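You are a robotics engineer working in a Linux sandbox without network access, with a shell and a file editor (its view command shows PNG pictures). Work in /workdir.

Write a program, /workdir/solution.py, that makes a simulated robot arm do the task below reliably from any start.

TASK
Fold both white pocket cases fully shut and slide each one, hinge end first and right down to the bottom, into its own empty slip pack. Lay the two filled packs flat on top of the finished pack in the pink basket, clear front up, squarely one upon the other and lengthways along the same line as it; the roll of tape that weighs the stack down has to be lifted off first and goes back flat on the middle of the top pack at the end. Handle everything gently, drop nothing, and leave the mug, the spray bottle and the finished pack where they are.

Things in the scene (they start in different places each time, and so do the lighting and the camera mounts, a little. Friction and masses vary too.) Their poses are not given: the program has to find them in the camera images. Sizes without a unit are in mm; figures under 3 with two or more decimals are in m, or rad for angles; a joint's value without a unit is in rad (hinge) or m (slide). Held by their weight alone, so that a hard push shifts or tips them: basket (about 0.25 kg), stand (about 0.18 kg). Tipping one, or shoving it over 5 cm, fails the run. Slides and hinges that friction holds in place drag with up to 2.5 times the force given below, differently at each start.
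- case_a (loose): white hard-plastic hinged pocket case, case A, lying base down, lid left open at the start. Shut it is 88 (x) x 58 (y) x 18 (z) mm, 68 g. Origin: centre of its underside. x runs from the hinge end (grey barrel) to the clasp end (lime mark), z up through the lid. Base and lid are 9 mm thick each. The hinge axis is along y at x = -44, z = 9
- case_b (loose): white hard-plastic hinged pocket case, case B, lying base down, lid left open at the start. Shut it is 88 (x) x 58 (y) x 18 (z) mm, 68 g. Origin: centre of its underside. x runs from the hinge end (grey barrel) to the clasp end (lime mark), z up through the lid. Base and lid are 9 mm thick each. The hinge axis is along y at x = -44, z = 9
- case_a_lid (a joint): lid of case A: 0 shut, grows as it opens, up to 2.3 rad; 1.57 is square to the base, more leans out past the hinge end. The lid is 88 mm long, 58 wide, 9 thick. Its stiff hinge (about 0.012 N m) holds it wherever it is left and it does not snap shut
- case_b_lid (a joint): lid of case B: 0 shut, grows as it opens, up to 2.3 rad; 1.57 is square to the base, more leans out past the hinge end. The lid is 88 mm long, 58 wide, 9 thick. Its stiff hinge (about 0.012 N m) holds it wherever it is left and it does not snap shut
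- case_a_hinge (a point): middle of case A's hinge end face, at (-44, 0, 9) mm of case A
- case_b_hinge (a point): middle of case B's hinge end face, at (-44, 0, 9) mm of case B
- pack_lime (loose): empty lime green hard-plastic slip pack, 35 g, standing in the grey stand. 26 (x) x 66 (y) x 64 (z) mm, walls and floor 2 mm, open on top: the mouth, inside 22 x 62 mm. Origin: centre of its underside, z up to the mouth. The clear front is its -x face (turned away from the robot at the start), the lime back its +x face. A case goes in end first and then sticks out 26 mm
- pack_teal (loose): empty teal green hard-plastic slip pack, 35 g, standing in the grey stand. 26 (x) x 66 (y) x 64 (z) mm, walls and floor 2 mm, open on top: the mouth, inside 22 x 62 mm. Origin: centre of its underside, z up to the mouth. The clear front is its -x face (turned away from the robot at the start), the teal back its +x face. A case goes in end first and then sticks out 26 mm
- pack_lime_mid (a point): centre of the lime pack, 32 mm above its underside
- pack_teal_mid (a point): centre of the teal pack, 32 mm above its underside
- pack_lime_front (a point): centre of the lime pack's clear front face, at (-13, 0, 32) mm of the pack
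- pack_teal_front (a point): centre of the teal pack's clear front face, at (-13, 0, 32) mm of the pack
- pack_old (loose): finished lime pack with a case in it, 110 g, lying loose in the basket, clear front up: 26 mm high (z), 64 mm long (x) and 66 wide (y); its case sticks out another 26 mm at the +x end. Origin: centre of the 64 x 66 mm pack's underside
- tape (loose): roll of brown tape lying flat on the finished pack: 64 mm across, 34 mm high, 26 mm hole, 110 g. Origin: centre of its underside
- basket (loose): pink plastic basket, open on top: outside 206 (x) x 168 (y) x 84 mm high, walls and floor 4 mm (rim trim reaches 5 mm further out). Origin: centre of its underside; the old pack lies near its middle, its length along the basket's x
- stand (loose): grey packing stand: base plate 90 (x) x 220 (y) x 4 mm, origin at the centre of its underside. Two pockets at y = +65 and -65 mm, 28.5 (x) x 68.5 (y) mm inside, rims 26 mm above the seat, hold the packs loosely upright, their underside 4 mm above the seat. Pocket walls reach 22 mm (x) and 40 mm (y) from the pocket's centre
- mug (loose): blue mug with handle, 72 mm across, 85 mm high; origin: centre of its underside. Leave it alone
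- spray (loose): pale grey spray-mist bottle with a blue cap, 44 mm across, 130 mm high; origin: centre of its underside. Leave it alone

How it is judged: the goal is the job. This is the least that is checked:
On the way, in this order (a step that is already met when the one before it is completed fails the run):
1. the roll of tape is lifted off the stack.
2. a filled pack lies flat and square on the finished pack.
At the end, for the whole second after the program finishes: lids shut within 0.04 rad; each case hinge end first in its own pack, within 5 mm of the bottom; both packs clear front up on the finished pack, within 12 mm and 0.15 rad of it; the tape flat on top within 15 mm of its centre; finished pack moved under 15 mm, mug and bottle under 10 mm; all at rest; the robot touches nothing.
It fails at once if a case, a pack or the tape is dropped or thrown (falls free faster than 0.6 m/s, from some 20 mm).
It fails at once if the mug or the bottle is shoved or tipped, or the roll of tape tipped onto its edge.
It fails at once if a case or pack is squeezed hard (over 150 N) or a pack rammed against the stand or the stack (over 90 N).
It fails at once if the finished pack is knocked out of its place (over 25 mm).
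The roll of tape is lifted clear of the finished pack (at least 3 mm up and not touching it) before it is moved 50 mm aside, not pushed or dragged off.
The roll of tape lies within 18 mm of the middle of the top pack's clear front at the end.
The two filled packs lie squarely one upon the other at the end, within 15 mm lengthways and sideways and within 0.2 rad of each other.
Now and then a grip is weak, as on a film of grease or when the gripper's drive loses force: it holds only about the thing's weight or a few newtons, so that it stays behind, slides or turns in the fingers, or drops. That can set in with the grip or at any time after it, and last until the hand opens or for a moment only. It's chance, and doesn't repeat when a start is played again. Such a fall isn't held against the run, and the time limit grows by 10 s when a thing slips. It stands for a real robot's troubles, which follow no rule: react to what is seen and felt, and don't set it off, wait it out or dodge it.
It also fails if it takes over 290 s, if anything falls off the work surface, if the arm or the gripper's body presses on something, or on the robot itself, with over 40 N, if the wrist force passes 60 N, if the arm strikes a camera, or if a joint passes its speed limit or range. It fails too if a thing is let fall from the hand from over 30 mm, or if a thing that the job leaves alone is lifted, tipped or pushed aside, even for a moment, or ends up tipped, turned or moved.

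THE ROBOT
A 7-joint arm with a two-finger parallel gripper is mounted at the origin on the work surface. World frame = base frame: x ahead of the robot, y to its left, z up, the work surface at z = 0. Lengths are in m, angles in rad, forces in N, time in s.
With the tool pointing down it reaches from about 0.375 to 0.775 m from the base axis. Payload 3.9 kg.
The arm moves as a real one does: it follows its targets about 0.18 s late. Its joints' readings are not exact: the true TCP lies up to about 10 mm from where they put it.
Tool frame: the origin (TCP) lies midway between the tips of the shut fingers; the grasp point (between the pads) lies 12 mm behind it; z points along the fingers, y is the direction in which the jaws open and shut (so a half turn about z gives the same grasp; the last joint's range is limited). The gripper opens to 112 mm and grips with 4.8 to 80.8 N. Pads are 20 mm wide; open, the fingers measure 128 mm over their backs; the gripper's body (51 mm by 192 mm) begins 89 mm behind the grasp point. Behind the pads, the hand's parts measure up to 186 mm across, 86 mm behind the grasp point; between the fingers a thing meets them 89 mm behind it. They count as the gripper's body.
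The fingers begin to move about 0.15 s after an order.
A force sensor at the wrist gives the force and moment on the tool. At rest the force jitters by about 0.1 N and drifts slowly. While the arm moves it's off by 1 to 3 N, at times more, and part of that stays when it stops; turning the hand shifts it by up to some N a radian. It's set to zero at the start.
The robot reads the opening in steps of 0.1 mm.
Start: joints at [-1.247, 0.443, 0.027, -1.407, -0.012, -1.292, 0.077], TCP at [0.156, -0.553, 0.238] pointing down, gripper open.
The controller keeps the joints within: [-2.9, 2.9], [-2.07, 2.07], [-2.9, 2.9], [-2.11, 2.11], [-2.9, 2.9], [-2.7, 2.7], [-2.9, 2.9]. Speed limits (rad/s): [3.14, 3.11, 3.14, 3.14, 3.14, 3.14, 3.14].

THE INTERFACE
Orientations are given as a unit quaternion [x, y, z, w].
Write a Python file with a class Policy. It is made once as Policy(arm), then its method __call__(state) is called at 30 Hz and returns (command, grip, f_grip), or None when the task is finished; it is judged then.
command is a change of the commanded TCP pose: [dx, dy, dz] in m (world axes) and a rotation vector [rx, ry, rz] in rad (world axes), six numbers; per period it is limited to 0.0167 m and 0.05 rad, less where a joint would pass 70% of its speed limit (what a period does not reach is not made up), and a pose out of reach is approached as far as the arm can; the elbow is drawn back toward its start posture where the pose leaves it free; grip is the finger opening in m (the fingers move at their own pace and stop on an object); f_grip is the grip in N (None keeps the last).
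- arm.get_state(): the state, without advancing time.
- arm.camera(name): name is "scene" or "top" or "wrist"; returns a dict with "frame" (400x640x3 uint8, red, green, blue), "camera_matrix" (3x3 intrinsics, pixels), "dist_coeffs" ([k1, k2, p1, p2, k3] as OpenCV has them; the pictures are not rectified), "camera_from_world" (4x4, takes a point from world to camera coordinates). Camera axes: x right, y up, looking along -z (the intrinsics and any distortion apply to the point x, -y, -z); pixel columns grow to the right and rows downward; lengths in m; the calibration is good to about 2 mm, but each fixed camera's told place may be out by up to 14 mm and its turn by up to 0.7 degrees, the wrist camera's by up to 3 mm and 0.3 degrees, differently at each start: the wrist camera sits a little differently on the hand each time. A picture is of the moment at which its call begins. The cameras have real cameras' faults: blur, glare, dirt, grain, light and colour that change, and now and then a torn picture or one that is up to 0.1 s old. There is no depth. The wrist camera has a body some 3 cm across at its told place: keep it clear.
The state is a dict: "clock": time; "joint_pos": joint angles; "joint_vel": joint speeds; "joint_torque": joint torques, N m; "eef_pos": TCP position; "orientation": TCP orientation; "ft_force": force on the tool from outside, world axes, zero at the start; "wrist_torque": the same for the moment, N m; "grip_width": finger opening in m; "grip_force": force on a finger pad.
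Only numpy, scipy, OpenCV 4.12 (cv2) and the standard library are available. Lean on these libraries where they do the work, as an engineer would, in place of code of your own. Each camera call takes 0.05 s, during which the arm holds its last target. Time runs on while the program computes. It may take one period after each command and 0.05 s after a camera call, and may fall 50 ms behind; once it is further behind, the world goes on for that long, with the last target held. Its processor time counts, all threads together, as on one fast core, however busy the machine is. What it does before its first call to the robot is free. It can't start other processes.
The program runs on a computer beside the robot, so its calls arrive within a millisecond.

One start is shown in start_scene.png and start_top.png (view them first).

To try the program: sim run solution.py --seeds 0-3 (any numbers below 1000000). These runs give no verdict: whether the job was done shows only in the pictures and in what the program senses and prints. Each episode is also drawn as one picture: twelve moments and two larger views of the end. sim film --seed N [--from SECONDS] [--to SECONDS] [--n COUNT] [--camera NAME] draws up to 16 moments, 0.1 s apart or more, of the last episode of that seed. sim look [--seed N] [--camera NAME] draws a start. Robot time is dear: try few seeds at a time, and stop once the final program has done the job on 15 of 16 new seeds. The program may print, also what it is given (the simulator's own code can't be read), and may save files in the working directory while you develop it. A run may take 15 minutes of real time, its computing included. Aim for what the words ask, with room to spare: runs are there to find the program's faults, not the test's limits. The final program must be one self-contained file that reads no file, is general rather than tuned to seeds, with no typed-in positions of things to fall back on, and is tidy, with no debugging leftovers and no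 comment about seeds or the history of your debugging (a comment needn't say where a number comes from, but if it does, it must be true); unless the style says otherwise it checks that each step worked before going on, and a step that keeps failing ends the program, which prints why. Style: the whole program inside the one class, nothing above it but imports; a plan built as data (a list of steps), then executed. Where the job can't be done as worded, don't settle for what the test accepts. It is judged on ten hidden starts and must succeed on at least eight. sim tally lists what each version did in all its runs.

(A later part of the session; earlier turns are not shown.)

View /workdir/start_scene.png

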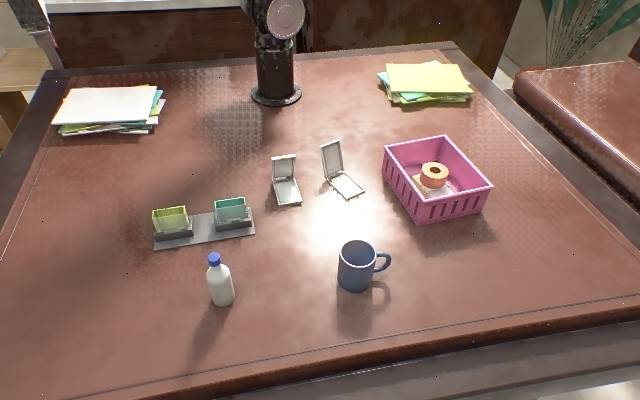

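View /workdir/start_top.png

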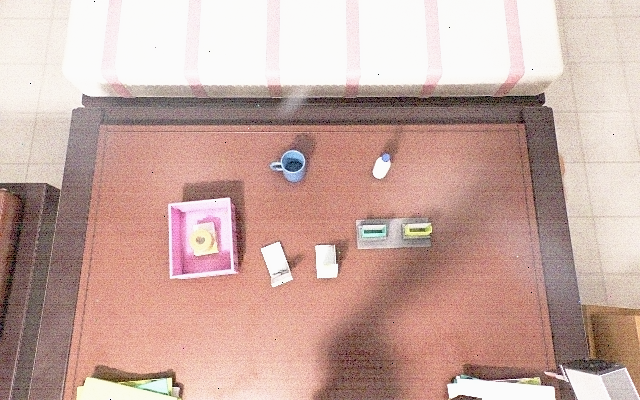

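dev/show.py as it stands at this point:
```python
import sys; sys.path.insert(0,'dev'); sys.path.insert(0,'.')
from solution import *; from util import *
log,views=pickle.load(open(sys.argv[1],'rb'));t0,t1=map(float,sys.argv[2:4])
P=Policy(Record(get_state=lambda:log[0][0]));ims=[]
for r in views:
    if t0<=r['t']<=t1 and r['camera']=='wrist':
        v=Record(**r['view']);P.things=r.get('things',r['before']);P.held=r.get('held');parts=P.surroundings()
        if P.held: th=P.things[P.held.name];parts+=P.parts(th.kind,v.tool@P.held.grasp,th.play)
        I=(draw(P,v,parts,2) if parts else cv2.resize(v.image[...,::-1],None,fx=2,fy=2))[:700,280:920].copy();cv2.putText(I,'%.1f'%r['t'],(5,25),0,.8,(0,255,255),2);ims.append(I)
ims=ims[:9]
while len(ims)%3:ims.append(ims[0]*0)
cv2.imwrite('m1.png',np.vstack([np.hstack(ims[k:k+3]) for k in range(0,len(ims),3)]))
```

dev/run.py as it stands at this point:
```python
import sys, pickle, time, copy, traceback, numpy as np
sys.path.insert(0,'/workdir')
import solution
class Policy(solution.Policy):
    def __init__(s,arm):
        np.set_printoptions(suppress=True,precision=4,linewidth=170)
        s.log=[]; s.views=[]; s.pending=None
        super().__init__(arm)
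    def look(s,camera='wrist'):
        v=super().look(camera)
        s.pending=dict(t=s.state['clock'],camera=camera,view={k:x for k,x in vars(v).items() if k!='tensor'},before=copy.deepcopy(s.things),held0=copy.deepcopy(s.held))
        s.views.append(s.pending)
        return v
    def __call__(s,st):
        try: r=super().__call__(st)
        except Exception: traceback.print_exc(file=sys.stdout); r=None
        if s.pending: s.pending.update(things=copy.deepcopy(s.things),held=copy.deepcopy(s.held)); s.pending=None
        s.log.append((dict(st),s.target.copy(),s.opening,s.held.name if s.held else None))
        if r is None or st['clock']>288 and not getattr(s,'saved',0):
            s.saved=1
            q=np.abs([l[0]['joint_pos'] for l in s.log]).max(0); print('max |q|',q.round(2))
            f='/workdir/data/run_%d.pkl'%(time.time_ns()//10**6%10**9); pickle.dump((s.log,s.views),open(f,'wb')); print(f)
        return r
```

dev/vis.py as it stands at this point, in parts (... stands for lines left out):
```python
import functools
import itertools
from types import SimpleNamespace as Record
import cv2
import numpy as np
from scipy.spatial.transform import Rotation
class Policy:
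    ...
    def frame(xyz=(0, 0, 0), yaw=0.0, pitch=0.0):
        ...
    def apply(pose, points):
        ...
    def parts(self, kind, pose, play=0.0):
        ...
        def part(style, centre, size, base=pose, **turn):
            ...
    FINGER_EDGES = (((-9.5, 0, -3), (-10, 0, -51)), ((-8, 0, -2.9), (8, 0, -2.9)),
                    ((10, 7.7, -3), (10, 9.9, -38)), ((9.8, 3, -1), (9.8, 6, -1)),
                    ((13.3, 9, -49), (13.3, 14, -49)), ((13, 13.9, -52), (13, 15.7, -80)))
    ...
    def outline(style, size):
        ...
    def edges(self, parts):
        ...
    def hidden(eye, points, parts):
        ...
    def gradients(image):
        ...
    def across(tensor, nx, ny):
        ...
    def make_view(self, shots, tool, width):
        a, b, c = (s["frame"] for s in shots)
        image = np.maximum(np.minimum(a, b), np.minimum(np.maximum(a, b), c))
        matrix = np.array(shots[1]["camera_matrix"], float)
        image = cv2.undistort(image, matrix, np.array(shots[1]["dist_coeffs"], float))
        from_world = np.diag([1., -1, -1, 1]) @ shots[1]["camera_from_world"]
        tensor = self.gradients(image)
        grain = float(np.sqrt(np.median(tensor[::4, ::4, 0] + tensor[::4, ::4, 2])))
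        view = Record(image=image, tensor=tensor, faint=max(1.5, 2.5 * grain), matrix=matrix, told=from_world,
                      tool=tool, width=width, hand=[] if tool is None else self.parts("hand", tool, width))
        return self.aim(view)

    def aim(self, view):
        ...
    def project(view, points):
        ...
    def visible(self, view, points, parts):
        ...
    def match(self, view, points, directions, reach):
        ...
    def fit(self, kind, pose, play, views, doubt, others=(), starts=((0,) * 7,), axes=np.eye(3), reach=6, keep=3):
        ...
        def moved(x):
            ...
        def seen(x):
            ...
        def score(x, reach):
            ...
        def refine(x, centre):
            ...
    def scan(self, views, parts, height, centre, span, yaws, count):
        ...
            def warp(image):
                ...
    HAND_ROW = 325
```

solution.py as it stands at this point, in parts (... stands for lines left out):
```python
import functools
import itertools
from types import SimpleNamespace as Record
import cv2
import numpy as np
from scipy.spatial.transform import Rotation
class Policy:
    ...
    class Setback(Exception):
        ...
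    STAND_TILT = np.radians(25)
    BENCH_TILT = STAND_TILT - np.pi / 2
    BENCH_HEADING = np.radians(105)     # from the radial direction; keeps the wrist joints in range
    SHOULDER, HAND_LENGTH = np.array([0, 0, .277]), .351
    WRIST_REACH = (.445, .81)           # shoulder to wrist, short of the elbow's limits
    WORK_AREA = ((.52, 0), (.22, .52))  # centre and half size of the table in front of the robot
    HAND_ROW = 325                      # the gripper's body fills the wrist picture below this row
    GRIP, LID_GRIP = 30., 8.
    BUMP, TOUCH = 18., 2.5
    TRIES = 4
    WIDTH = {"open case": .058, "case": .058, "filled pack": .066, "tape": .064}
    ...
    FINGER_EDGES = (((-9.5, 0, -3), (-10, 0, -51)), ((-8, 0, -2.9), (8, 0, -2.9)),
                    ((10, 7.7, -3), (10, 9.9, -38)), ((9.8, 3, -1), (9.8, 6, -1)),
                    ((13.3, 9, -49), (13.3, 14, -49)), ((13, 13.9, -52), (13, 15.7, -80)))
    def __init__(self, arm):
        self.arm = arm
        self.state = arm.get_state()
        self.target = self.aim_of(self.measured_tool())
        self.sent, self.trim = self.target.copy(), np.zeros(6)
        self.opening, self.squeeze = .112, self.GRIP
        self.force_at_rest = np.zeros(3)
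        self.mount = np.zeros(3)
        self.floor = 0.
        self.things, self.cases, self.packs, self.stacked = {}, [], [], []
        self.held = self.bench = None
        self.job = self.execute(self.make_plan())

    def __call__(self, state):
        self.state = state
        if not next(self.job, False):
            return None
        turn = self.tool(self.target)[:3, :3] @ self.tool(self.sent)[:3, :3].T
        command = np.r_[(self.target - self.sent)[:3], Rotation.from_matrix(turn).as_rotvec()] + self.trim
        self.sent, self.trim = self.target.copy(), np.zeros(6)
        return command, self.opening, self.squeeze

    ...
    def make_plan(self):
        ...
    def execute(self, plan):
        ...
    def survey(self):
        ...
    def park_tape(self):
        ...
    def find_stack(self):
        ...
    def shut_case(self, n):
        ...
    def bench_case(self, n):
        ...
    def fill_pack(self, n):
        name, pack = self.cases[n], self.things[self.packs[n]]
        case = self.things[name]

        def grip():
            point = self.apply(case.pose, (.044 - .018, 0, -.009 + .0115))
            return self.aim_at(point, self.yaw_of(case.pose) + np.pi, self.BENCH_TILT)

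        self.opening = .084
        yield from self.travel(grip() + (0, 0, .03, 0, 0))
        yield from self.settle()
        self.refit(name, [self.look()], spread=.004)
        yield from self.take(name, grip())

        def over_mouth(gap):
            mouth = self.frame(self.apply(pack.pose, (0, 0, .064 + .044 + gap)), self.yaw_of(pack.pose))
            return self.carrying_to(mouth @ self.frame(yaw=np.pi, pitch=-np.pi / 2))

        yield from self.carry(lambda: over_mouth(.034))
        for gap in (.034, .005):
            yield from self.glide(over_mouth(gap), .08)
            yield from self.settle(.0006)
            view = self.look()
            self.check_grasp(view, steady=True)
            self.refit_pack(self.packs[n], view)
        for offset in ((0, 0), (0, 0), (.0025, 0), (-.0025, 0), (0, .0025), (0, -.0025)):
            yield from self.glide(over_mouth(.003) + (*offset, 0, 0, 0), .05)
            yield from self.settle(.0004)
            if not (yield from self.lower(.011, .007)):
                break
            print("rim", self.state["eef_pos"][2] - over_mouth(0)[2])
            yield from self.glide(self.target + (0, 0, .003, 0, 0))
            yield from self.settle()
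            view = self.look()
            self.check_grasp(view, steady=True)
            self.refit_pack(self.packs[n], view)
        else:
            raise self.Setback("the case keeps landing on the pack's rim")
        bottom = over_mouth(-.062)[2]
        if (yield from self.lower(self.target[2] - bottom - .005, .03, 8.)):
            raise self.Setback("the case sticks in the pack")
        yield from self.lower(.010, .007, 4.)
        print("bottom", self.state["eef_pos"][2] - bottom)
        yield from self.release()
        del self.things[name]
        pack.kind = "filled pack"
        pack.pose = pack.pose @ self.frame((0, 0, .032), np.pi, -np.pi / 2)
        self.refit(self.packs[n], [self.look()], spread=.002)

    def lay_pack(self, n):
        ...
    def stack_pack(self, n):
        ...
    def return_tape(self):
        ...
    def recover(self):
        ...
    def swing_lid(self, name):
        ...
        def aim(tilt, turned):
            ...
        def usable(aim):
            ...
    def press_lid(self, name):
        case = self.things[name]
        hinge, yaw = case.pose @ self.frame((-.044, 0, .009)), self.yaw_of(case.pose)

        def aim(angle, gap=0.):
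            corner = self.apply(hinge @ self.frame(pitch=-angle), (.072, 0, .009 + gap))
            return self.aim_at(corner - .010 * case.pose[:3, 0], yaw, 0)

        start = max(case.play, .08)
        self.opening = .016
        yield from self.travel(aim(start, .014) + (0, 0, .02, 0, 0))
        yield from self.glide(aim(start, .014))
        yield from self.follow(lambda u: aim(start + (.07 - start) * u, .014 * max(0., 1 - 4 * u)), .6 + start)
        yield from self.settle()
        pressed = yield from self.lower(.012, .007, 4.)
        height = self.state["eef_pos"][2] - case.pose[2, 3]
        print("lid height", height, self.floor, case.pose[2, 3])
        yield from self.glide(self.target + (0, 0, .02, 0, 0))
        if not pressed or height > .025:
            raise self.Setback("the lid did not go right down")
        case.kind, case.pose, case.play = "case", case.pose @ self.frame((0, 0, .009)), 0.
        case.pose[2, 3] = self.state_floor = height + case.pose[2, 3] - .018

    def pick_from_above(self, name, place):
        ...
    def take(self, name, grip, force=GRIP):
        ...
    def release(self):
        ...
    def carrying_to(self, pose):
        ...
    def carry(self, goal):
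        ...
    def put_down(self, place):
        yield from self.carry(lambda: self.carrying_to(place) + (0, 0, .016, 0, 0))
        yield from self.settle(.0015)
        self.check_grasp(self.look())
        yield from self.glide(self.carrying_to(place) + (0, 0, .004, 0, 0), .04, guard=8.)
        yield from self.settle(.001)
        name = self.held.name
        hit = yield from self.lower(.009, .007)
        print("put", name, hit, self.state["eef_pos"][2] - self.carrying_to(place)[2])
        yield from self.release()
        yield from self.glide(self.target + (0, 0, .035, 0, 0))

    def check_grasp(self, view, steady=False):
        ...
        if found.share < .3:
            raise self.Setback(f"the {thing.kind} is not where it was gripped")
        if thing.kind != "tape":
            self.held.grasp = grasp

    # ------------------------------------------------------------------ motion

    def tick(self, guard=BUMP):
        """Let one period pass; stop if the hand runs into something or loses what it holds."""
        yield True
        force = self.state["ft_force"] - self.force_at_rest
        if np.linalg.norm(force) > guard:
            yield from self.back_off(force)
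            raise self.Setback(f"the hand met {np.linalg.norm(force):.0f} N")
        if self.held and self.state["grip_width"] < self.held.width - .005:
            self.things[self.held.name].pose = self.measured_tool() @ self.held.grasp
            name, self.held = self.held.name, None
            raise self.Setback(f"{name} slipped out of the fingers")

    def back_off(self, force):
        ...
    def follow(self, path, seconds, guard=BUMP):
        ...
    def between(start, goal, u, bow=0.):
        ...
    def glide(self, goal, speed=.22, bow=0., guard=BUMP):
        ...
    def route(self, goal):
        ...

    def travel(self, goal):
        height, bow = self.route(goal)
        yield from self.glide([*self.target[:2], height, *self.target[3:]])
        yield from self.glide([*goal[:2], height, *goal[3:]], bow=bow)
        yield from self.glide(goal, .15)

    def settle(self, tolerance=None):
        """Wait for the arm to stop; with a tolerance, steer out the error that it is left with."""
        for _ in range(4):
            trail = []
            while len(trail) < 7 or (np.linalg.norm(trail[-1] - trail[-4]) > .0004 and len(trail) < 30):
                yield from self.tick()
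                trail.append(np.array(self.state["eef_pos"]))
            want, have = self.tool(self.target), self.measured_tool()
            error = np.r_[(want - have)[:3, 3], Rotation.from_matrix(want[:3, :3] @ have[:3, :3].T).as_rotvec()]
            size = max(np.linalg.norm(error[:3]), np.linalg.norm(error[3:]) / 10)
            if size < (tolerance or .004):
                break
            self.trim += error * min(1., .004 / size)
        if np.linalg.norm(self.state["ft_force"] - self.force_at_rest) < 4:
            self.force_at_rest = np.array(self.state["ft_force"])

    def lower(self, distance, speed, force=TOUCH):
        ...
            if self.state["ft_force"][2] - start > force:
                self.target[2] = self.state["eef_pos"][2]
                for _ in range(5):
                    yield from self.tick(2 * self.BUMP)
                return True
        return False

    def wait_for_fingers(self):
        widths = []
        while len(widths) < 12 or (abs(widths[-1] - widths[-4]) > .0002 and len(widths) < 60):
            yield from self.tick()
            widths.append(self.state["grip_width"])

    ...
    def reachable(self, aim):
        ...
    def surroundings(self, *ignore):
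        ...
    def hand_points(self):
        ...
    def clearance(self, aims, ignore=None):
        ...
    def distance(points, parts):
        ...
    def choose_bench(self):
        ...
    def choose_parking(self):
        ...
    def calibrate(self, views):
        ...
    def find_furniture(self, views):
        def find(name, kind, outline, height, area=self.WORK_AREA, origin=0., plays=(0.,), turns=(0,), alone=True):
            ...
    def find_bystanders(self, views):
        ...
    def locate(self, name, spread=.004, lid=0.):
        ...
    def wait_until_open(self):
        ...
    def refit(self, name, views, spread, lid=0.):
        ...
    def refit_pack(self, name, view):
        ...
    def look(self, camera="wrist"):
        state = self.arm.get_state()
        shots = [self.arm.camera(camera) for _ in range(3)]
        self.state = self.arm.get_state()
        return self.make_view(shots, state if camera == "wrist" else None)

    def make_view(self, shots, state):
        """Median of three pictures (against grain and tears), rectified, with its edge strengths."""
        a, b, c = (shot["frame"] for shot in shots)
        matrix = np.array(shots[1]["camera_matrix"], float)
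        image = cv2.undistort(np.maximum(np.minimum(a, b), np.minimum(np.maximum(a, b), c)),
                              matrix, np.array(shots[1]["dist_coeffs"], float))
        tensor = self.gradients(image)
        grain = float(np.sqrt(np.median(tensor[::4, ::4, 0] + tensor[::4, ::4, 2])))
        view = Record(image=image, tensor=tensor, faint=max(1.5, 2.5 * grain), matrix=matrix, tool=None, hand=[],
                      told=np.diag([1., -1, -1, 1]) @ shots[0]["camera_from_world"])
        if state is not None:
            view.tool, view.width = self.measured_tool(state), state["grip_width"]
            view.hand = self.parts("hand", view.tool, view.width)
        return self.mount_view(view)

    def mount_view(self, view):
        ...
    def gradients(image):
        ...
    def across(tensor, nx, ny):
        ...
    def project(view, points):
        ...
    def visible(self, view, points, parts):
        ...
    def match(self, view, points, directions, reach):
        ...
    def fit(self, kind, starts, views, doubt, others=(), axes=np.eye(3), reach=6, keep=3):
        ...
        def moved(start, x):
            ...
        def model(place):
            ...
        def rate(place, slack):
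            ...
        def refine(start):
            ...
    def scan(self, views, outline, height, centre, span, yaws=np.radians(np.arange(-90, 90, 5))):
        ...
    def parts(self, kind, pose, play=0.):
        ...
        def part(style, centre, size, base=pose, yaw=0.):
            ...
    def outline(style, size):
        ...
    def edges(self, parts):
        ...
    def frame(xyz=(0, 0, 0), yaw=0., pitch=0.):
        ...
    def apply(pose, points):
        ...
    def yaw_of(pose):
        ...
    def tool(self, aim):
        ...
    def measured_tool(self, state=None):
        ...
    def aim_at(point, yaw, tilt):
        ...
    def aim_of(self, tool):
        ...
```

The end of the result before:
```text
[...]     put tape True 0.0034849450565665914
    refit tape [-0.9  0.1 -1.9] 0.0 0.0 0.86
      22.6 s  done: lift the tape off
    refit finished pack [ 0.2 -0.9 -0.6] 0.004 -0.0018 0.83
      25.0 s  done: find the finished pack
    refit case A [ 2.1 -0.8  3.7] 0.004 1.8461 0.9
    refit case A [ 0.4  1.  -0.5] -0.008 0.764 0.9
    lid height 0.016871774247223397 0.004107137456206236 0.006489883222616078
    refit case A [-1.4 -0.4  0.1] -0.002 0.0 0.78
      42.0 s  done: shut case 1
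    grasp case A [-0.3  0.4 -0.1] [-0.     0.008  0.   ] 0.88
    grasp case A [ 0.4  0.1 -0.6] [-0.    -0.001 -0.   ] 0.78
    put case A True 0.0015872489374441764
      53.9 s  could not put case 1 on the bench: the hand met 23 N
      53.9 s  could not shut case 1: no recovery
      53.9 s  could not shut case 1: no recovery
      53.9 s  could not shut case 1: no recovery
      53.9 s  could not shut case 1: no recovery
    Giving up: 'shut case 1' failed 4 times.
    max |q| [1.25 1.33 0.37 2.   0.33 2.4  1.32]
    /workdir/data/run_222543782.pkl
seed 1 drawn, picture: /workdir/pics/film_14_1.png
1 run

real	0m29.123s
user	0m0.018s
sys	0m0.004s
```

```bash
cd /workdir; cat > dev/lg.py <<'EOF'
import pickle,sys,numpy as np
np.set_printoptions(suppress=True,precision=1,linewidth=170)
log,_=pickle.load(open(sys.argv[1],'rb'));t0,t1=map(float,sys.argv[2:4]);k=int(sys.argv[4]) if len(sys.argv)>4 else 1
for st,tg,op,h in log[::k]:
    if t0<=st['clock']<=t1: print('%.2f'%st['clock'],st['eef_pos']*1000,(st['eef_pos']-tg[:3])*1000,'F',st['ft_force'],'w %.1f f %.1f'%(st['grip_width']*1000,st['grip_force']),h)
EOF
f=$(ls -t data/run_*|head -1); python3 dev/lg.py $f 52.2 54.2 2; python3 dev/lg.py $f 27 40 6; python3 dev/show.py $f 12 54
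```

View /workdir/m1.png

```text
52.25 [ 411.  -251.    12.7] [ 0.8 -0.2  1.7] F [-0.7 -0.1 -0.5] w 57.8 f 30.0 case A
52.32 [ 411.1 -251.    12.8] [ 0.9 -0.2  1.8] F [-0.6 -0.3 -0.5] w 57.8 f 30.0 case A
52.38 [ 411.  -251.    12.6] [ 0.8 -0.2  1.6] F [-0.5 -0.2 -0.4] w 57.8 f 30.0 case A
52.45 [ 410.9 -251.    12.3] [ 0.7 -0.2  1.4] F [-0.7 -0.1 -0.5] w 57.8 f 30.0 case A
52.52 [ 410.8 -251.    12.1] [ 0.6 -0.2  1.2] F [-0.6 -0.2 -0.5] w 57.8 f 30.0 case A
52.58 [ 410.7 -251.    11.9] [ 0.5 -0.2  0.9] F [-0.7 -0.4 -0.6] w 57.8 f 30.0 case A
52.65 [ 410.6 -250.9   11.7] [ 0.4 -0.1  0.7] F [-0.6 -0.4 -0.5] w 57.8 f 30.0 case A
52.72 [ 410.5 -250.9   11.5] [ 0.3 -0.1  0.7] F [-0.8 -0.1 -0.4] w 57.8 f 30.0 case A
52.78 [ 410.4 -250.9   11.2] [ 0.2 -0.1  1. ] F [-0.7 -0.2 -0.6] w 57.8 f 30.0 case A
52.85 [ 410.3 -250.9   11. ] [ 0.1 -0.1  1.2] F [-0.7 -0.1 -0.5] w 57.8 f 30.0 case A
52.92 [ 410.3 -250.9   10.8] [ 0.1 -0.1  1.4] F [-0.7 -0.  -0.5] w 57.8 f 30.0 case A
52.98 [ 410.3 -250.9   10.5] [ 0.2 -0.1  1.6] F [-0.6 -0.1 -0.4] w 57.8 f 30.0 case A
53.05 [ 410.4 -250.9   10.2] [ 0.2 -0.1  1.8] F [-0.8 -0.1 -0.5] w 57.8 f 30.0 case A
53.12 [ 410.5 -250.9    9.9] [ 0.3 -0.1  2. ] F [-0.7 -0.1 -0.6] w 57.8 f 30.0 case A
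53.18 [ 410.5 -250.9    9.4] [ 0.3 -0.1  2. ] F [-0.4 -0.3 -0.2] w 57.8 f 30.0 case A
53.25 [ 410.4 -251.     8.8] [ 0.2 -0.2  0. ] F [-1.7  1.5 12.5] w 57.8 f 30.0 case A
53.32 [ 410.4 -251.     8.6] [ 0.2 -0.2 -0.2] F [-2.8  2.5 17.2] w 57.8 f 30.0 case A
53.38 [ 410.4 -251.     8.6] [ 0.2 -0.2 -0.2] F [-3.7  3.7 18.9] w 57.8 f 30.0 case A
53.45 [ 410.4 -251.     8.5] [ 0.4 -0.6 -2.9] F [-4.1  4.4 22.1] w 57.8 f 30.1 None
53.52 [ 410.4 -251.     8.4] [ 0.4 -0.6 -3. ] F [-3.9  4.8 26. ] w 57.8 f 30.1 None
53.58 [ 410.3 -251.1    8.2] [ 0.4 -0.6 -3.2] F [-0.2 -0.6 -0. ] w 58.3 f 0.0 None
53.65 [ 409.4 -250.7    7.8] [-0.5 -0.2 -3.6] F [-1.4  0.2 -0. ] w 63.8 f 0.0 None
53.72 [ 409.1 -250.6    7.6] [-0.8 -0.1 -3.8] F [-0.6 -0.1  0.3] w 71.4 f 0.0 None
53.78 [ 409.  -250.6    7.5] [-1.  -0.1 -3.9] F [-0.8 -0.2  0.1] w 76.3 f 0.0 None
53.85 [ 409.  -250.6    7.6] [-0.9 -0.1 -3.8] F [-0.6 -0.4 -0.2] w 77.7 f 0.0 None
27.06 [489. -13. 133.] [ 7.2 12.1  1.1] F [-0.   1.3  0.2] w 88.0 f 0.0 None
27.26 [482.6 -23.7 132.6] [0.9 1.6 0.8] F [0.3 0.8 0.2] w 88.0 f 0.0 None
27.46 [481.3 -26.5 132.6] [-0.4 -1.1  0.7] F [ 0.3  1.1 -0.3] w 88.0 f 0.0 None
27.89 [481.4 -25.5 132.5] [ 6.4 -2.4  0.6] F [0.7 1.1 0.1] w 88.0 f 0.0 None
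28.09 [472.3 -24.8 131.8] [ 26.7 -11.   -0. ] F [1.8 0.5 0.3] w 80.6 f 0.0 None
28.29 [447.3 -13.7 132.3] [12.4 -3.1  0.8] F [ 0.3  1.  -0. ] w 80.0 f 0.0 None
28.49 [436.9 -11.  131.4] [ 2.  -0.4 18.1] F [0.8 1.  0.1] w 80.0 f 0.0 None
28.69 [436.2 -12.  117.8] [ 1.4 -1.3 13. ] F [ 0.5  0.6 -0.2] w 80.0 f 0.0 None
28.89 [435.2 -11.4 105.3] [ 0.3 -0.7 13.7] F [0.7 0.8 0.8] w 80.0 f 0.0 None
29.09 [434.3 -11.   94.1] [-0.6 -0.4  2.8] F [ 0.5  0.6 -0.5] w 80.0 f 0.0 None
29.29 [434.7 -10.5  92.2] [-0.2  0.2  1.2] F [0.4 0.9 0.1] w 80.0 f 0.0 None
29.49 [435.1 -10.8  91. ] [ 0.3 -0.1 13.9] F [0.4 1.  0.5] w 80.0 f 0.0 None
29.69 [434.9 -10.8  77.7] [ 0.  -0.1 11.5] F [ 0.7  1.2 -0.4] w 80.0 f 0.0 None
29.89 [434.2 -10.9  67.6] [-0.7 -0.3  1.3] F [ 0.8  1.  -0.1] w 80.0 f 0.0 None
30.09 [434.8 -10.9  67. ] [-0.1 -0.2  0.7] F [0.4 1.  0.2] w 80.0 f 0.0 None
30.29 [434.8 -10.8  67. ] [-0.1 -0.2  0.7] F [0.4 0.9 0.3] w 74.1 f 0.0 None
30.49 [434.8 -10.8  67. ] [-0.1 -0.2  0.7] F [0.3 1.  0.5] w 57.9 f 8.0 None
30.69 [434.8 -10.8  67. ] [-0.8  0.   0.4] F [0.2 1.4 0.7] w 57.9 f 8.0 case A
30.89 [434.2 -10.9  66.6] [-4.5  0.9 -1.3] F [0.8 0.9 1. ] w 57.9 f 8.0 case A
31.09 [437.4 -11.9  68. ] [-7.4  1.9 -1.7] F [0.7 1.3 0.7] w 57.9 f 8.0 case A
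31.29 [443.5 -13.8  69.9] [-10.    2.8  -1.1] F [0.3 1.4 2.2] w 57.9 f 8.0 case A
31.49 [452.5 -16.6  71.2] [-11.5   3.3   0.8] F [ 0.3 -0.1  3.1] w 57.9 f 8.0 case A
31.69 [463.  -18.1  70.6] [-10.8   5.    2.9] F [ 0.6 -2.   2.4] w 57.9 f 8.0 case A
31.89 [473.  -21.4  68. ] [-8.7  4.2  3.9] F [ 2.5 -1.8  2.9] w 57.9 f 8.0 case A
32.09 [480.7 -23.9  64.2] [-5.9  3.3  3.4] F [ 3.1 -1.6  3.1] w 57.9 f 8.0 case A
32.29 [485.4 -25.4  60.7] [-3.4  2.4  1.7] F [ 4.3 -1.3  4.2] w 57.9 f 8.0 case A
32.49 [487.7 -26.3  58.6] [-1.5  1.7 -0. ] F [3.6 0.7 3. ] w 57.9 f 8.0 case A
32.69 [488.7 -27.1  58.4] [-0.5  0.9 -0.2] F [ 0.3  1.1 -1.6] w 57.9 f 8.0 case A
32.89 [489.1 -27.9  59. ] [-0.1  0.1  0.3] F [ 0.6  1.1 -1.9] w 57.9 f 8.0 None
33.09 [489.2 -28.1  59.1] [ 0.  -0.1  0.4] F [ 0.4  0.8 -1.2] w 60.7 f 0.0 None
33.29 [489.5 -28.2  58.9] [ 0.3 -0.2  0.3] F [ 0.6  0.9 -1.2] w 77.2 f 0.0 None
33.49 [489.7 -28.3  58.7] [-0.6  0.  -0.8] F [ 0.4  0.9 -1. ] w 77.9 f 0.0 None
33.69 [490.4 -28.8  62.1] [-17.8   5.1 -12.2] F [-0.   2.1 -1.1] w 78.1 f 0.0 None
33.89 [508.  -34.8  77.5] [-14.9   4.   -9.1] F [ 0.7  0.6 -1. ] w 78.1 f 0.0 None
34.09 [520.4 -40.1  86.7] [ -2.8  -1.3 -10.9] F [ 0.7  0.7 -1.5] w 78.1 f 0.0 None
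34.29 [520.8 -40.7  95.9] [ -2.3  -1.9 -21.1] F [ 0.1  0.6 -2.5] w 87.4 f 0.0 None
34.49 [522.7 -40.2 113.8] [ 0.5 -1.7 -3.6] F [ 0.8  1.5 -1.4] w 88.0 f 0.0 None
34.69 [522.4 -35.5 117.1] [ 4.6  1.5 -0.2] F [ 0.9  0.6 -1.5] w 88.0 f 0.0 None
34.89 [518.8 -32.  116.5] [ 8.9  2.5 -0.8] F [ 1.6  0.1 -2.1] w 88.0 f 0.0 None
35.09 [511.8 -32.6 117.2] [11.6 -1.3 -0.2] F [ 1.9  0.  -0.5] w 88.0 f 0.0 None
35.29 [502.8 -29.6 118.4] [11.4 -1.   1. ] F [ 1.2  0.7 -0.8] w 88.0 f 0.0 None
35.49 [493.7 -25.  119.5] [7.9 1.8 2.1] F [0.6 0.9 0.9] w 88.0 f 0.0 None
35.69 [487.1 -23.6 120.1] [3.4 2.7 2.7] F [0.4 0.9 0.9] w 88.0 f 0.0 None
35.89 [484.7 -23.1 120. ] [0.9 3.2 2.6] F [0.1 1.2 0.4] w 88.0 f 0.0 None
36.09 [484.  -25.4 118.4] [0.3 0.8 1. ] F [ 0.4  1.  -0.1] w 88.0 f 0.0 None
36.29 [483.9 -26.4 118.4] [ 0.1 -0.2  1. ] F [0.5 1.3 0.2] w 88.0 f 0.0 None
36.73 [483.7 -26.6 118.6] [ 2.2 -2.5  1.6] F [0.5 1.  0.1] w 88.0 f 0.0 None
36.93 [482.1 -24.7 116.9] [ 0.7 -0.5 13.5] F [0.4 1.3 0.3] w 70.4 f 0.0 None
37.13 [481.9 -24.3 107.5] [ 0.5 -0.2 12.2] F [ 0.3  0.8 -0.5] w 45.6 f 0.0 None
37.33 [481.9 -24.4  95.5] [ 0.5 -0.2 13.6] F [0.1 1.5 0.4] w 20.7 f 0.0 None
37.53 [481.  -24.4  83.6] [-3.5  0.8  4.3] F [ 0.5  1.  -0.1] w 16.0 f 0.0 None
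37.73 [481.7 -25.   78.3] [-12.5   3.4   9. ] F [-0.2  1.4 -0.1] w 16.0 f 0.0 None
37.93 [493.3 -26.5  69.2] [-10.2   5.   11.8] F [-0.   1.4  0.9] w 16.0 f 0.2 None
38.13 [502.2 -31.8  57.7] [-7.4  1.7 11.3] F [0.3 1.2 0.7] w 16.0 f 0.2 None
38.33 [508.6 -35.2  47.2] [-4.5 -0.6 10.7] F [0.4 0.8 0.9] w 16.0 f 0.2 None
38.53 [512.5 -35.3  37.6] [-2.1 -0.3  6.8] F [0.9 0.9 0.5] w 16.0 f 0.2 None
38.73 [514.1 -35.2  31.9] [-0.7 -0.1  2.4] F [0.4 0.9 0.5] w 16.0 f 0.2 None
38.93 [514.6 -34.9  30.3] [-0.1  0.2  0.8] F [0.3 0.9 0.5] w 16.0 f 0.1 None
39.13 [514.9 -34.6  29.9] [0.2 0.5 1.8] F [0.3 0.8 0.5] w 16.0 f 0.1 None
39.33 [515.  -35.6  28.7] [ 0.2 -0.4  2. ] F [0.2 1.7 0.4] w 16.0 f 0.1 None
39.53 [515.1 -36.5  27.6] [ 0.3 -1.3  2.3] F [0.4 0.7 0.7] w 16.0 f 0.1 None
39.73 [515.6 -35.4  26.4] [ 0.8 -0.3  2.5] F [0.4 1.1 0.5] w 16.0 f 0.1 None
39.93 [516.  -34.9  25.3] [1.2 0.3 2.8] F [0.2 0.6 0.5] w 16.0 f 0.1 None
```

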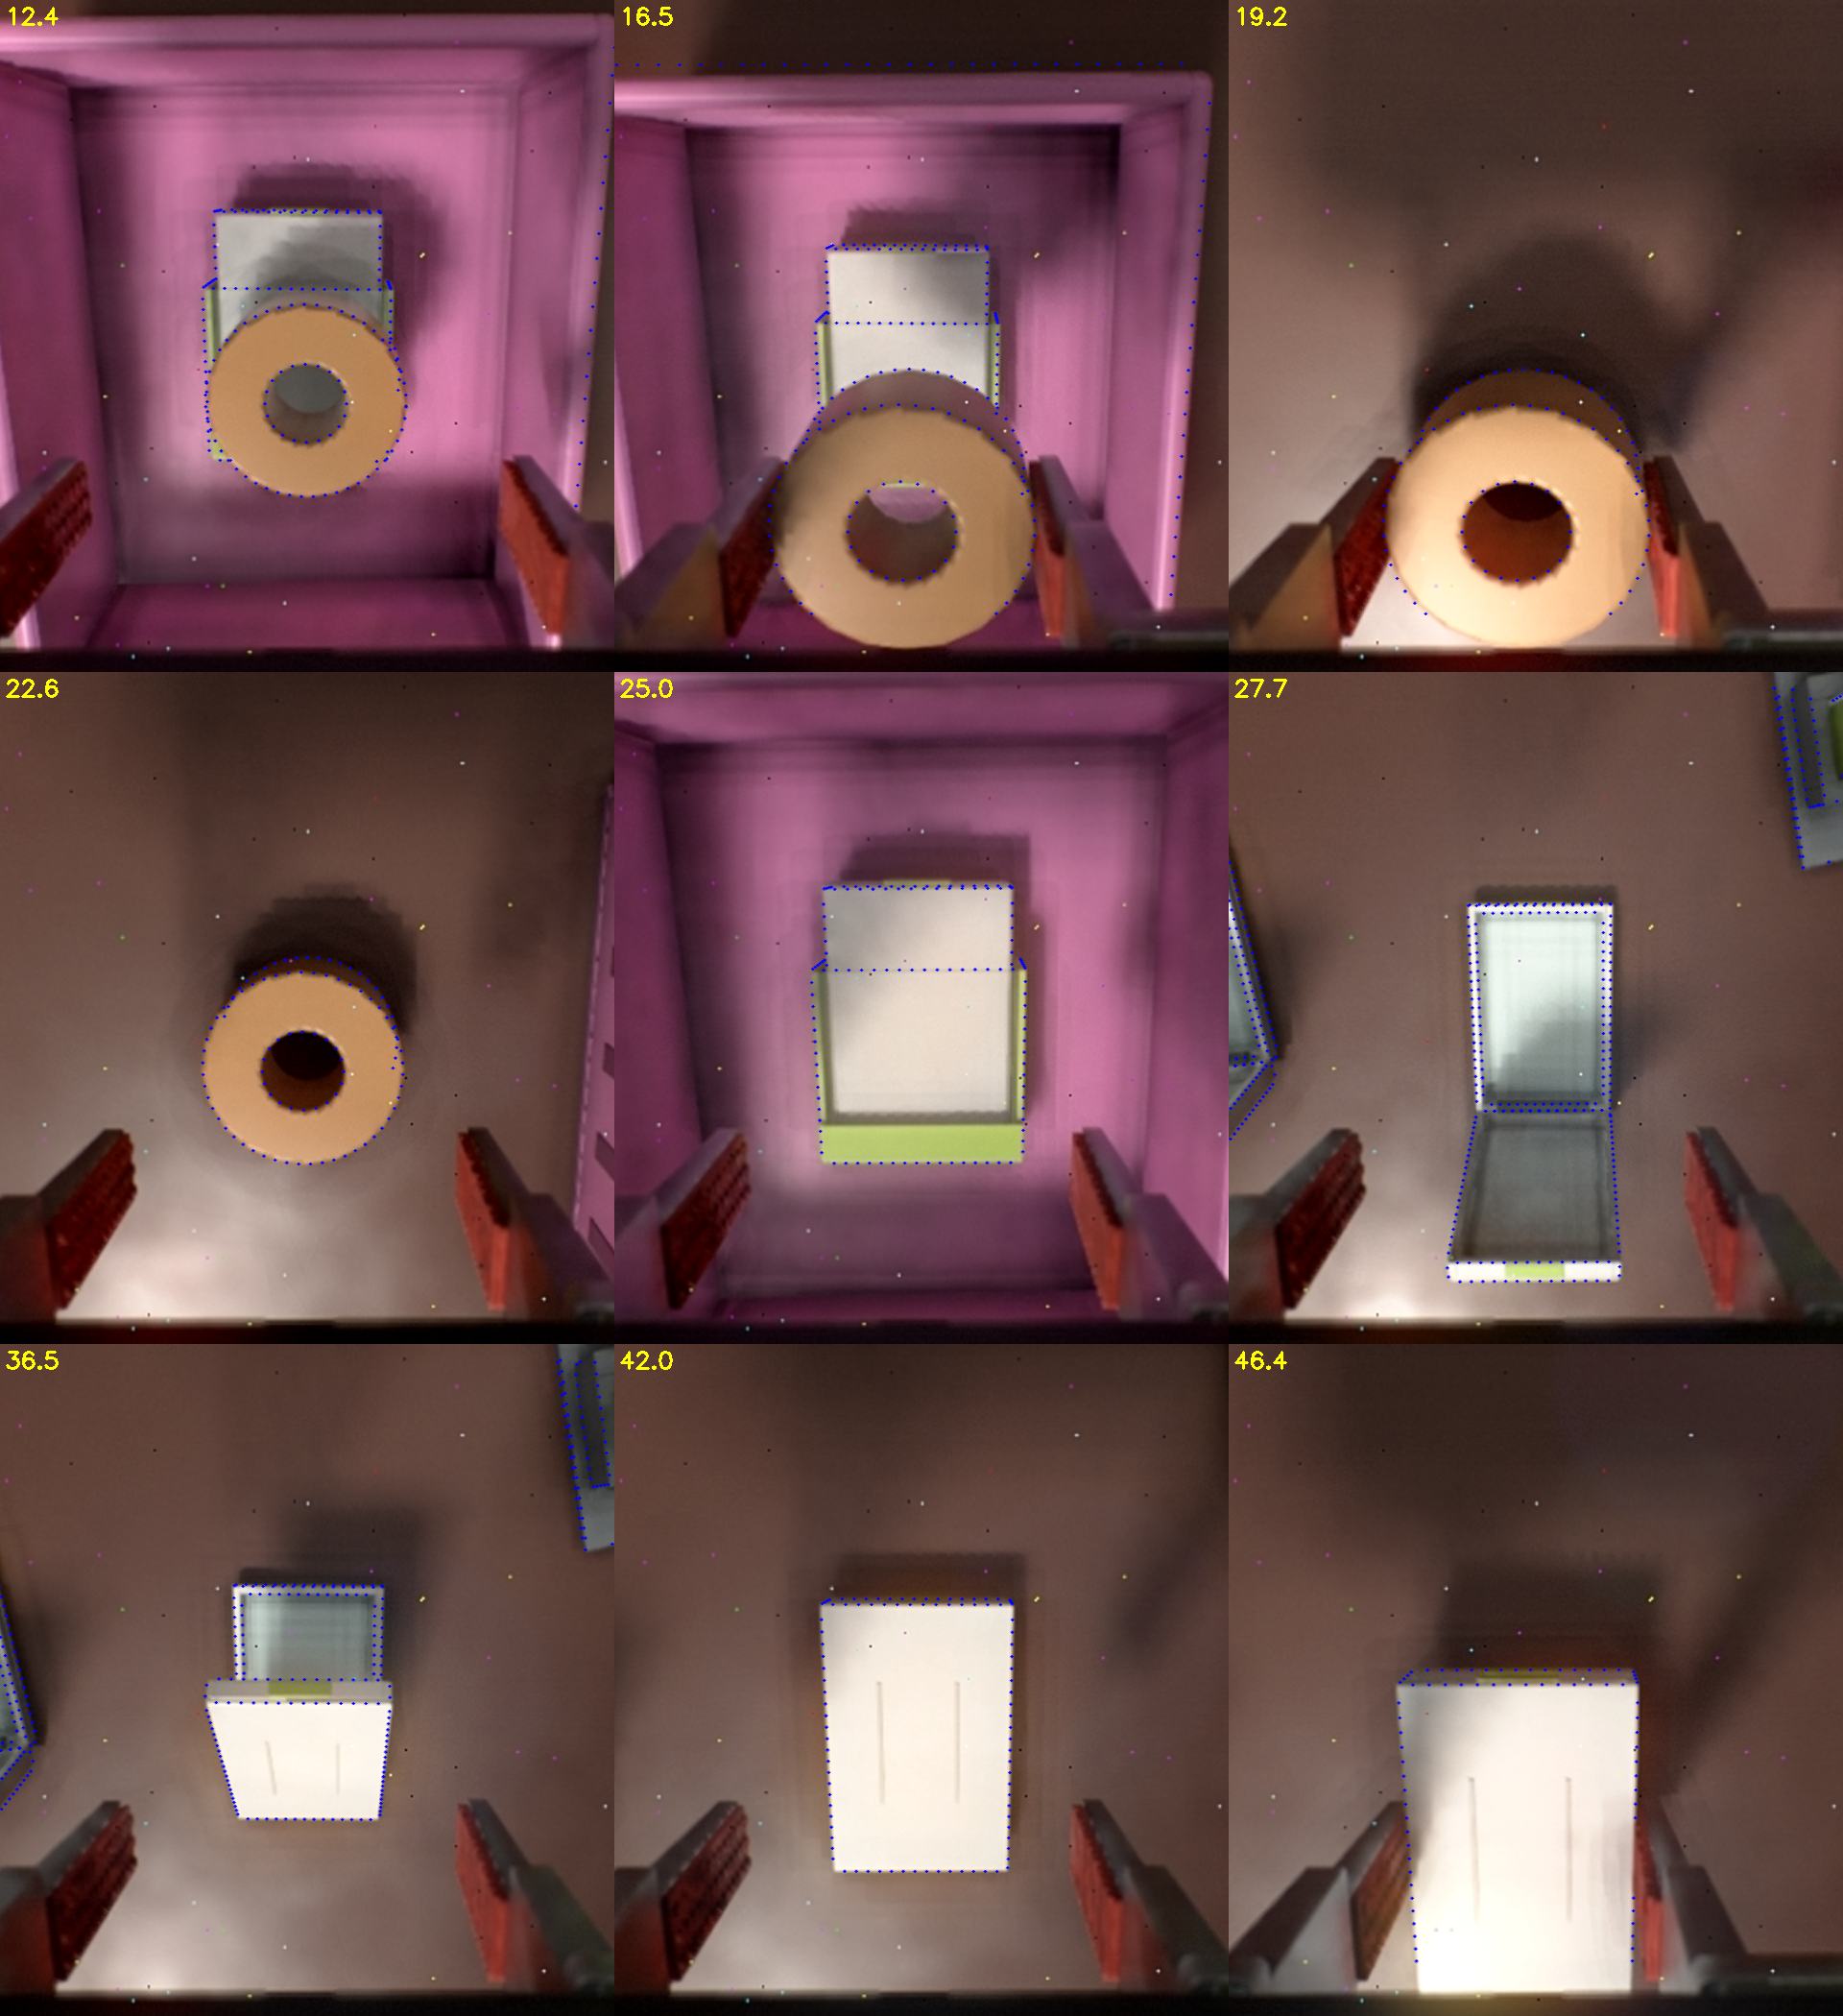

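```bash
cd /workdir; f=$(ls -t data/run_*|head -1); python3 dev/lg.py $f 48.6 52.3 2 | cut -c1-60; python3 - <<EOF
import pickle,numpy as np
np.set_printoptions(suppress=True,precision=4,linewidth=170)
log,_=pickle.load(open('$f','rb'))
for st,tg,op,h in log[::4]:
    if 49<st['clock']<52.5: print('%.2f'%st['clock'],st['joint_pos'],st['joint_vel'])
EOF
```

```text
48.63 [ 424.7 -227.8   24.9] [ 7.4 12.9  1.2] F [-1.4 -0.5 -
48.70 [ 421.8 -232.6   24.9] [ 6.5 11.   1.2] F [-0.4 -0.7 -
48.77 [ 419.3 -236.9   25. ] [5.7 9.1 1.3] F [ 0.5  0.1 -0.7
48.83 [ 417.1 -240.7   25.1] [4.9 7.4 1.4] F [-0.8 -0.2 -0.6
48.90 [ 415.2 -243.7   25. ] [4.  5.7 1.3] F [-0.4 -0.5 -0.4
48.97 [ 413.6 -246.4   24.8] [3.1 4.  1.1] F [-0.9 -0.1 -0.9
49.03 [ 412.1 -248.8   24.8] [2.  2.2 1.1] F [-0.4 -0.4 -0.4
49.10 [ 410.6 -250.9   24.7] [0.6 0.3 1.1] F [-0.2 -0.7 -0.3
49.17 [ 408.6 -251.7   24.1] [-1.4 -0.6  0.4] F [-0.6 -0.5 -
49.23 [ 407.  -251.6   23.2] [-2.9 -0.4 -0.5] F [-0.6 -0.2 -
49.30 [ 406.6 -251.2   22.1] [-3.3 -0.1 -1.6] F [-0.3 -0.4 -
49.37 [ 406.4 -250.9   21.1] [-3.6  0.2 -2.5] F [-0.5 -0.3 -
49.43 [ 406.3 -250.7   20.7] [-3.7  0.4 -3. ] F [-0.6 -0.4 -
49.50 [ 406.5 -250.7   21. ] [-3.4  0.4 -2.7] F [-0.5 -0.2 -
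49.57 [ 406.9 -250.9   21.7] [-3.   0.3 -2. ] F [-0.8 -0.1 -
49.63 [ 408.1 -251.1   22.8] [-1.9  0.  -0.9] F [-1.2 -0.4 -
49.70 [ 409.5 -251.4   24.2] [-0.4 -0.2  0.5] F [-0.3 -0.8 -
49.77 [ 410.4 -251.4   25.1] [ 0.5 -0.3  1.4] F [-0.6 -0.6 -
49.83 [ 410.8 -251.4   25.5] [ 0.8 -0.3  1.8] F [-0.5 -0.3 -
49.90 [ 410.9 -251.4   25.6] [ 1.  -0.3  1.9] F [-0.6 -0.4 -
49.97 [ 410.9 -251.5   25.6] [ 1.  -0.3  1.9] F [-0.7 -0.3 -
50.03 [ 410.7 -251.4   25.2] [ 0.8 -0.3  1.5] F [-0.5  0.  -
50.10 [ 410.5 -251.4   24.7] [ 0.5 -0.2  1. ] F [-0.5 -0.2 -
50.17 [ 410.2 -251.3   24.1] [ 0.2 -0.1  0.4] F [-0.5 -0.2 -
50.23 [ 410.  -251.2   23.7] [-0.  -0.1 -0. ] F [-0.6 -0.3 -
50.30 [ 409.9 -251.2   23.6] [-0.1 -0.1 -0. ] F [-0.7 -0.3 -
50.52 [ 410.1 -251.3   23.8] [ 0.1 -0.1  1.5] F [-0.6 -0.3 -
50.58 [ 410.1 -251.4   23.7] [ 0.  -0.3  3.9] F [-0.6 -0.2 -
50.65 [ 410.2 -251.4   23.3] [ 0.1 -0.5  6.8] F [-0.6 -0.2 -
50.72 [ 410.7 -251.4   22.6] [ 0.5 -0.6  9.2] F [-0.7 -0.2 -
50.78 [ 411.5 -251.5   21.6] [ 1.3 -0.7 10.1] F [-0.6 -0.3 -
50.85 [ 412.2 -251.6   20. ] [ 2.  -0.8  9. ] F [-0.3 -0.2 -
50.92 [ 412.  -251.5   17.3] [ 1.8 -0.7  6.4] F [-0.   0.2 -
50.98 [ 411.4 -251.2   14.8] [ 1.2 -0.4  3.9] F [-1.   0.  -
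51.05 [ 411.  -251.1   13.2] [ 0.8 -0.3  2.2] F [-0.8 -0.2 -
51.12 [ 410.7 -251.    12.3] [ 0.5 -0.2  1.3] F [-0.7 -0.1 -
51.18 [ 410.6 -251.    11.8] [ 0.4 -0.2  0.8] F [-0.7 -0.1 -
51.25 [ 410.5 -251.    11.5] [ 0.3 -0.2  0.5] F [-0.6 -0.2 -
51.32 [ 410.3 -250.9   11.1] [ 0.1 -0.1  0.2] F [-0.5 -0.  -
51.38 [ 410.1 -250.9   10.8] [-0.1 -0.1 -0.2] F [-0.5 -0.1 -
51.45 [ 410.  -250.8   10.5] [-0.2 -0.  -0.5] F [-0.7 -0.2 -
51.52 [ 409.8 -250.8   10.2] [-0.4  0.  -0.8] F [-0.6 -0.4 -
51.58 [ 409.6 -250.7    9.9] [-0.6  0.1 -1.1] F [-0.6 -0.2 -
51.65 [ 409.5 -250.6    9.6] [-0.7  0.1 -1.4] F [-0.7 -0.2 -
51.72 [ 409.4 -250.6    9.3] [-0.8  0.2 -1.7] F [-0.3 -0.2  
51.78 [ 409.3 -250.7    9.1] [-0.9  0.1 -1.9] F [-0.6  0.2  
51.85 [ 409.3 -250.7    9.1] [-0.9  0.1 -1.9] F [-0.5 -0.1  
51.92 [ 409.4 -250.5    9.7] [-0.8  0.3 -1.2] F [-0.6 -0.3 -
51.98 [ 409.8 -250.5   10.8] [-0.4  0.3 -0.2] F [-0.9  0.1 -
52.05 [ 410.5 -250.8   11.7] [ 0.3 -0.   0.7] F [-0.9 -0.2 -
52.12 [ 410.8 -250.9   12.3] [ 0.6 -0.2  1.3] F [-0.7 -0.4 -
52.18 [ 411.  -251.    12.6] [ 0.8 -0.2  1.6] F [-0.6 -0.3 -
52.25 [ 411.  -251.    12.7] [ 0.8 -0.2  1.7] F [-0.7 -0.1 -
49.03 [-0.221   0.6335 -0.3508 -1.8354  0.3274 -0.7301  1.1623] [-0.0839 -0.0002  0.001  -0.0002 -0.0008 -0.0008  0.1679]
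49.17 [-0.2309  0.6335 -0.3496 -1.8377  0.327  -0.7301  1.1808] [-0.065  -0.0002  0.0451 -0.0329 -0.0361  0.0001  0.1106]
49.30 [-0.2384  0.6335 -0.3393 -1.8417  0.3177 -0.7281  1.1925] [-0.0493 -0.0008  0.0868 -0.0247 -0.0722  0.0314  0.0708]
49.43 [-0.2446  0.6326 -0.3287 -1.8448  0.3083 -0.7247  1.2008] [-0.0444 -0.0286  0.0729 -0.0218 -0.068   0.0208  0.0562]
49.57 [-0.2504  0.6271 -0.3196 -1.8473  0.2994 -0.7221  1.2082] [-0.0358 -0.0484  0.0607 -0.015  -0.0672  0.0194  0.0654]
49.70 [-0.2528  0.6198 -0.3124 -1.8481  0.2904 -0.7188  1.2174] [-0.019  -0.0516  0.0537 -0.0056 -0.0637  0.0222  0.0626]
49.83 [-0.2566  0.6147 -0.3048 -1.8496  0.2824 -0.7166  1.2248] [-0.0343 -0.0275  0.0573 -0.0139 -0.0574  0.0124  0.0506]
49.97 [-0.2615  0.6118 -0.2973 -1.8515  0.2751 -0.7149  1.2313] [-0.0379 -0.0145  0.0548 -0.0126 -0.0531  0.0104  0.0492]
50.10 [-0.2666  0.6115 -0.2899 -1.8531  0.268  -0.7137  1.238 ] [-0.0365 -0.0004  0.0544 -0.0127 -0.0515  0.0095  0.047 ]
50.23 [-0.2713  0.6114 -0.2829 -1.8548  0.2614 -0.7125  1.2439] [-0.035  -0.0092  0.0509 -0.0144 -0.0486  0.008   0.0422]
50.52 [-0.2787  0.6075 -0.2722 -1.8574  0.2516 -0.7105  1.2525] [-0.0093 -0.0056  0.0128 -0.0037 -0.0144  0.0025  0.0142]
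50.65 [-0.281   0.6073 -0.2688 -1.8587  0.2488 -0.7081  1.255 ] [-0.0272 -0.0003  0.0434 -0.0186 -0.0243  0.0419  0.0224]
50.78 [-0.2858  0.6073 -0.2612 -1.8624  0.2462 -0.6983  1.2576] [-0.0415  0.0009  0.065  -0.0336 -0.0151  0.0961  0.0176]
50.92 [-0.2912  0.6125 -0.2528 -1.8666  0.244  -0.6861  1.2601] [-0.0383  0.0606  0.0586 -0.0286 -0.021   0.072   0.0209]
51.05 [-0.2956  0.6186 -0.2463 -1.8694  0.2405 -0.68    1.2634] [-0.0277  0.0253  0.0404 -0.014  -0.0295  0.0276  0.0268]
51.18 [-0.299   0.6199 -0.2414 -1.8708  0.2362 -0.6777  1.2672] [-0.0245 -0.0006  0.0351 -0.0095 -0.0327  0.0116  0.027 ]
51.32 [-0.3021  0.6199 -0.2368 -1.8721  0.2318 -0.6765  1.271 ] [-0.0234  0.0002  0.0336 -0.0082 -0.0325  0.006   0.028 ]
51.45 [-0.3052  0.6199 -0.2324 -1.8732  0.2276 -0.6757  1.2746] [-0.0225 -0.0008  0.0327 -0.0088 -0.0314  0.0059  0.0274]
51.58 [-0.3081  0.6199 -0.2282 -1.8744  0.2235 -0.675   1.2781] [-0.021   0.0002  0.0303 -0.0077 -0.0298  0.0054  0.0256]
51.72 [-0.3109  0.6199 -0.2241 -1.8754  0.2196 -0.6742  1.2816] [-0.0209 -0.0009  0.0295 -0.0062 -0.0285  0.01    0.025 ]
51.85 [-0.3136  0.6193 -0.2204 -1.876   0.2159 -0.6738  1.2847] [-0.0201 -0.021   0.0295 -0.0112 -0.0271  0.0018  0.0257]
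51.98 [-0.3162  0.6142 -0.2165 -1.8778  0.2126 -0.6737  1.2877] [-0.0181 -0.0413  0.0271 -0.0092 -0.0247  0.0098  0.0223]
52.12 [-0.3187  0.61   -0.213  -1.8787  0.2092 -0.6725  1.2906] [-0.0186 -0.0218  0.0257 -0.0056 -0.0257  0.0018  0.0214]
52.25 [-0.3211  0.608  -0.2095 -1.8796  0.2059 -0.6721  1.2935] [-0.0176 -0.0104  0.026  -0.0062 -0.0239  0.0028  0.0207]
52.38 [-0.3236  0.6073 -0.2061 -1.8804  0.2025 -0.6715  1.2965] [-0.019   0.0008  0.0271 -0.0053 -0.0264  0.0036  0.0225]
```

```bash
cd /workdir; python3 - <<'EOF'
s=open('solution.py').read()
def rep(a,b,n=1):
    global s
    assert s.count(a)>=1,a
    s=s.replace(a,b)
def between(a,b,new):
    global s
    i=s.index(a);j=s.index(b,i);s=s[:i]+new+s[j:]
rep("        self.sent, self.trim = self.target.copy(), np.zeros(6)\n        self.opening","        self.sent, self.trim = self.tool(self.target), np.zeros(3)\n        self.recent = [self.target.copy()] * 10\n        self.opening")
between("        turn = self.tool(self.target)[:3, :3] @","        return command, self","""        self.steer()
        pose = self.frame(self.trim) @ self.tool(self.target)
        command = np.r_[(pose - self.sent)[:3, 3],
                        Rotation.from_matrix(pose[:3, :3] @ self.sent[:3, :3].T).as_rotvec()]
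        self.sent = pose
""")
rep("    def tick(self, guard=BUMP):",'''    def steer(self):
        """In slow moves, trim the command against the few millimetres that joint friction leaves."""
        self.recent = [self.target.copy()] + self.recent[:-1]
        moved = np.abs(self.recent[0] - self.recent[-1])
        if moved[:3].max() > .014 or moved[3:].max() > .03:
            self.trim *= .9
        elif np.linalg.norm(self.state["ft_force"] - self.force_at_rest) < 4:
            error = np.mean(self.recent[3:9], 0)[:3] - self.state["eef_pos"]
            self.trim = np.clip(self.trim + .07 * np.clip(error, -.002, .002), -.004, .004)

    def tick(self, guard=BUMP):''')
between("    def settle(self","    def wait_for_fingers",'''    def settle(self, tolerance=.004):
        """Wait until the arm stands still at its target."""
        trail = []
        for _ in range(50):
            yield from self.tick()
            trail.append(np.array(self.state["eef_pos"]))
            if (len(trail) > 5 and np.linalg.norm(trail[-1] - trail[-4]) < .0005
                    and np.linalg.norm(trail[-1] - self.target[:3]) < tolerance):
                break
        if np.linalg.norm(self.state["ft_force"] - self.force_at_rest) < 4:
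            self.force_at_rest = np.array(self.state["ft_force"])

    def lower(self, distance, speed, force=TOUCH):
        """Go straight down until the hand feels support; returns the height at which it did, or None."""
        bottom, lag = self.target[2] - distance, 7
        while lag:
            lag -= self.target[2] <= bottom
            self.target[2] = max(bottom, self.target[2] - speed / 30)
            yield from self.tick(2 * self.BUMP)
            if self.state["ft_force"][2] - self.force_at_rest[2] > force:
                height = self.state["eef_pos"][2]
                self.target[2], self.trim[2] = height + .0007, .001
                for _ in range(8):
                    yield from self.tick(2 * self.BUMP)
                return height

''')
rep("self.lower(.011, .007)","self.lower(.009, .006)")
rep("self.lower(.010, .007, 4.)","self.lower(.010, .005, 4.)")
rep("self.lower(.012, .007, 4.)","self.lower(.012, .006)")
rep("self.lower(.009, .007)","self.lower(.009, .005)")
rep('''height = self.state["eef_pos"][2] - case.pose[2, 3]''','height = (pressed or 0) - case.pose[2, 3]')
rep("self.state_floor = height + case.pose[2, 3] - .018","pressed - .009")
rep('''        state = self.arm.get_state()
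        shots = [self.arm.camera(camera) for _ in range(3)]
''','''        shots = [self.arm.camera(camera)]
        state = self.arm.get_state()
        shots += [self.arm.camera(camera) for _ in range(2)]
''')
rep('shots[0]["camera_from_world"]','shots[1]["camera_from_world"]')
open('solution.py','w').write(s)
EOF
sim run dev/run.py --seeds 1
```

```text
seed 1: ran (52.39 s, 1.82 s of it while the program computed)
  peaks (forces smoothed over 0.04 s; joint_speed as a share of its limit): {'wrist_N': 22.45, 'joint_speed': 0.55}
  printed:
       8.8 s  done: survey the table
    refit tape [-1.4 -1.7  0.1] 0.0 0.0 0.72
    grasp tape [-0.5 -0.   0. ] [0.    0.005 0.   ] 0.61
    grasp tape [-0.6  0.2  0.3] [ 0.     0.005 -0.   ] 0.74
    put tape 0.013803643666831823 0.004148321230874604
    refit tape [-0.9 -0.  -2.1] 0.0 0.0 0.87
      23.0 s  done: lift the tape off
    refit finished pack [ 0.4 -0.9 -0.6] 0.002 -0.0018 0.77
      25.4 s  done: find the finished pack
    refit case A [ 1.7 -0.7  3.3] 0.008 1.8492 0.83
    refit case A [ 1.7 -0.5 -0.5] -0.008 0.7729 0.92
    lid height 0.017198651262772136 0.0036508338137799436 0.00634510415054012
    refit case A [-2.3 -0.4 -0.1] -0.0 0.0 0.75
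      42.6 s  done: shut case 1
    grasp case A [-0.1  0.4 -0.1] [0.    0.008 0.001] 0.86
    grasp case A [ 0.5  0.1 -0.6] [-0. -0.  0.] 0.8
      51.1 s  could not put case 1 on the bench: the hand met 19 N
      51.1 s  could not shut case 1: no recovery
      51.1 s  could not shut case 1: no recovery
      51.1 s  could not shut case 1: no recovery
      51.1 s  could not shut case 1: no recovery
    Giving up: 'shut case 1' failed 4 times.
    max |q| [1.25 1.33 0.37 2.   0.32 2.4  1.27]
    /workdir/data/run_222634646.pkl
seed 1 drawn, picture: /workdir/pics/film_15_1.png
1 run
```

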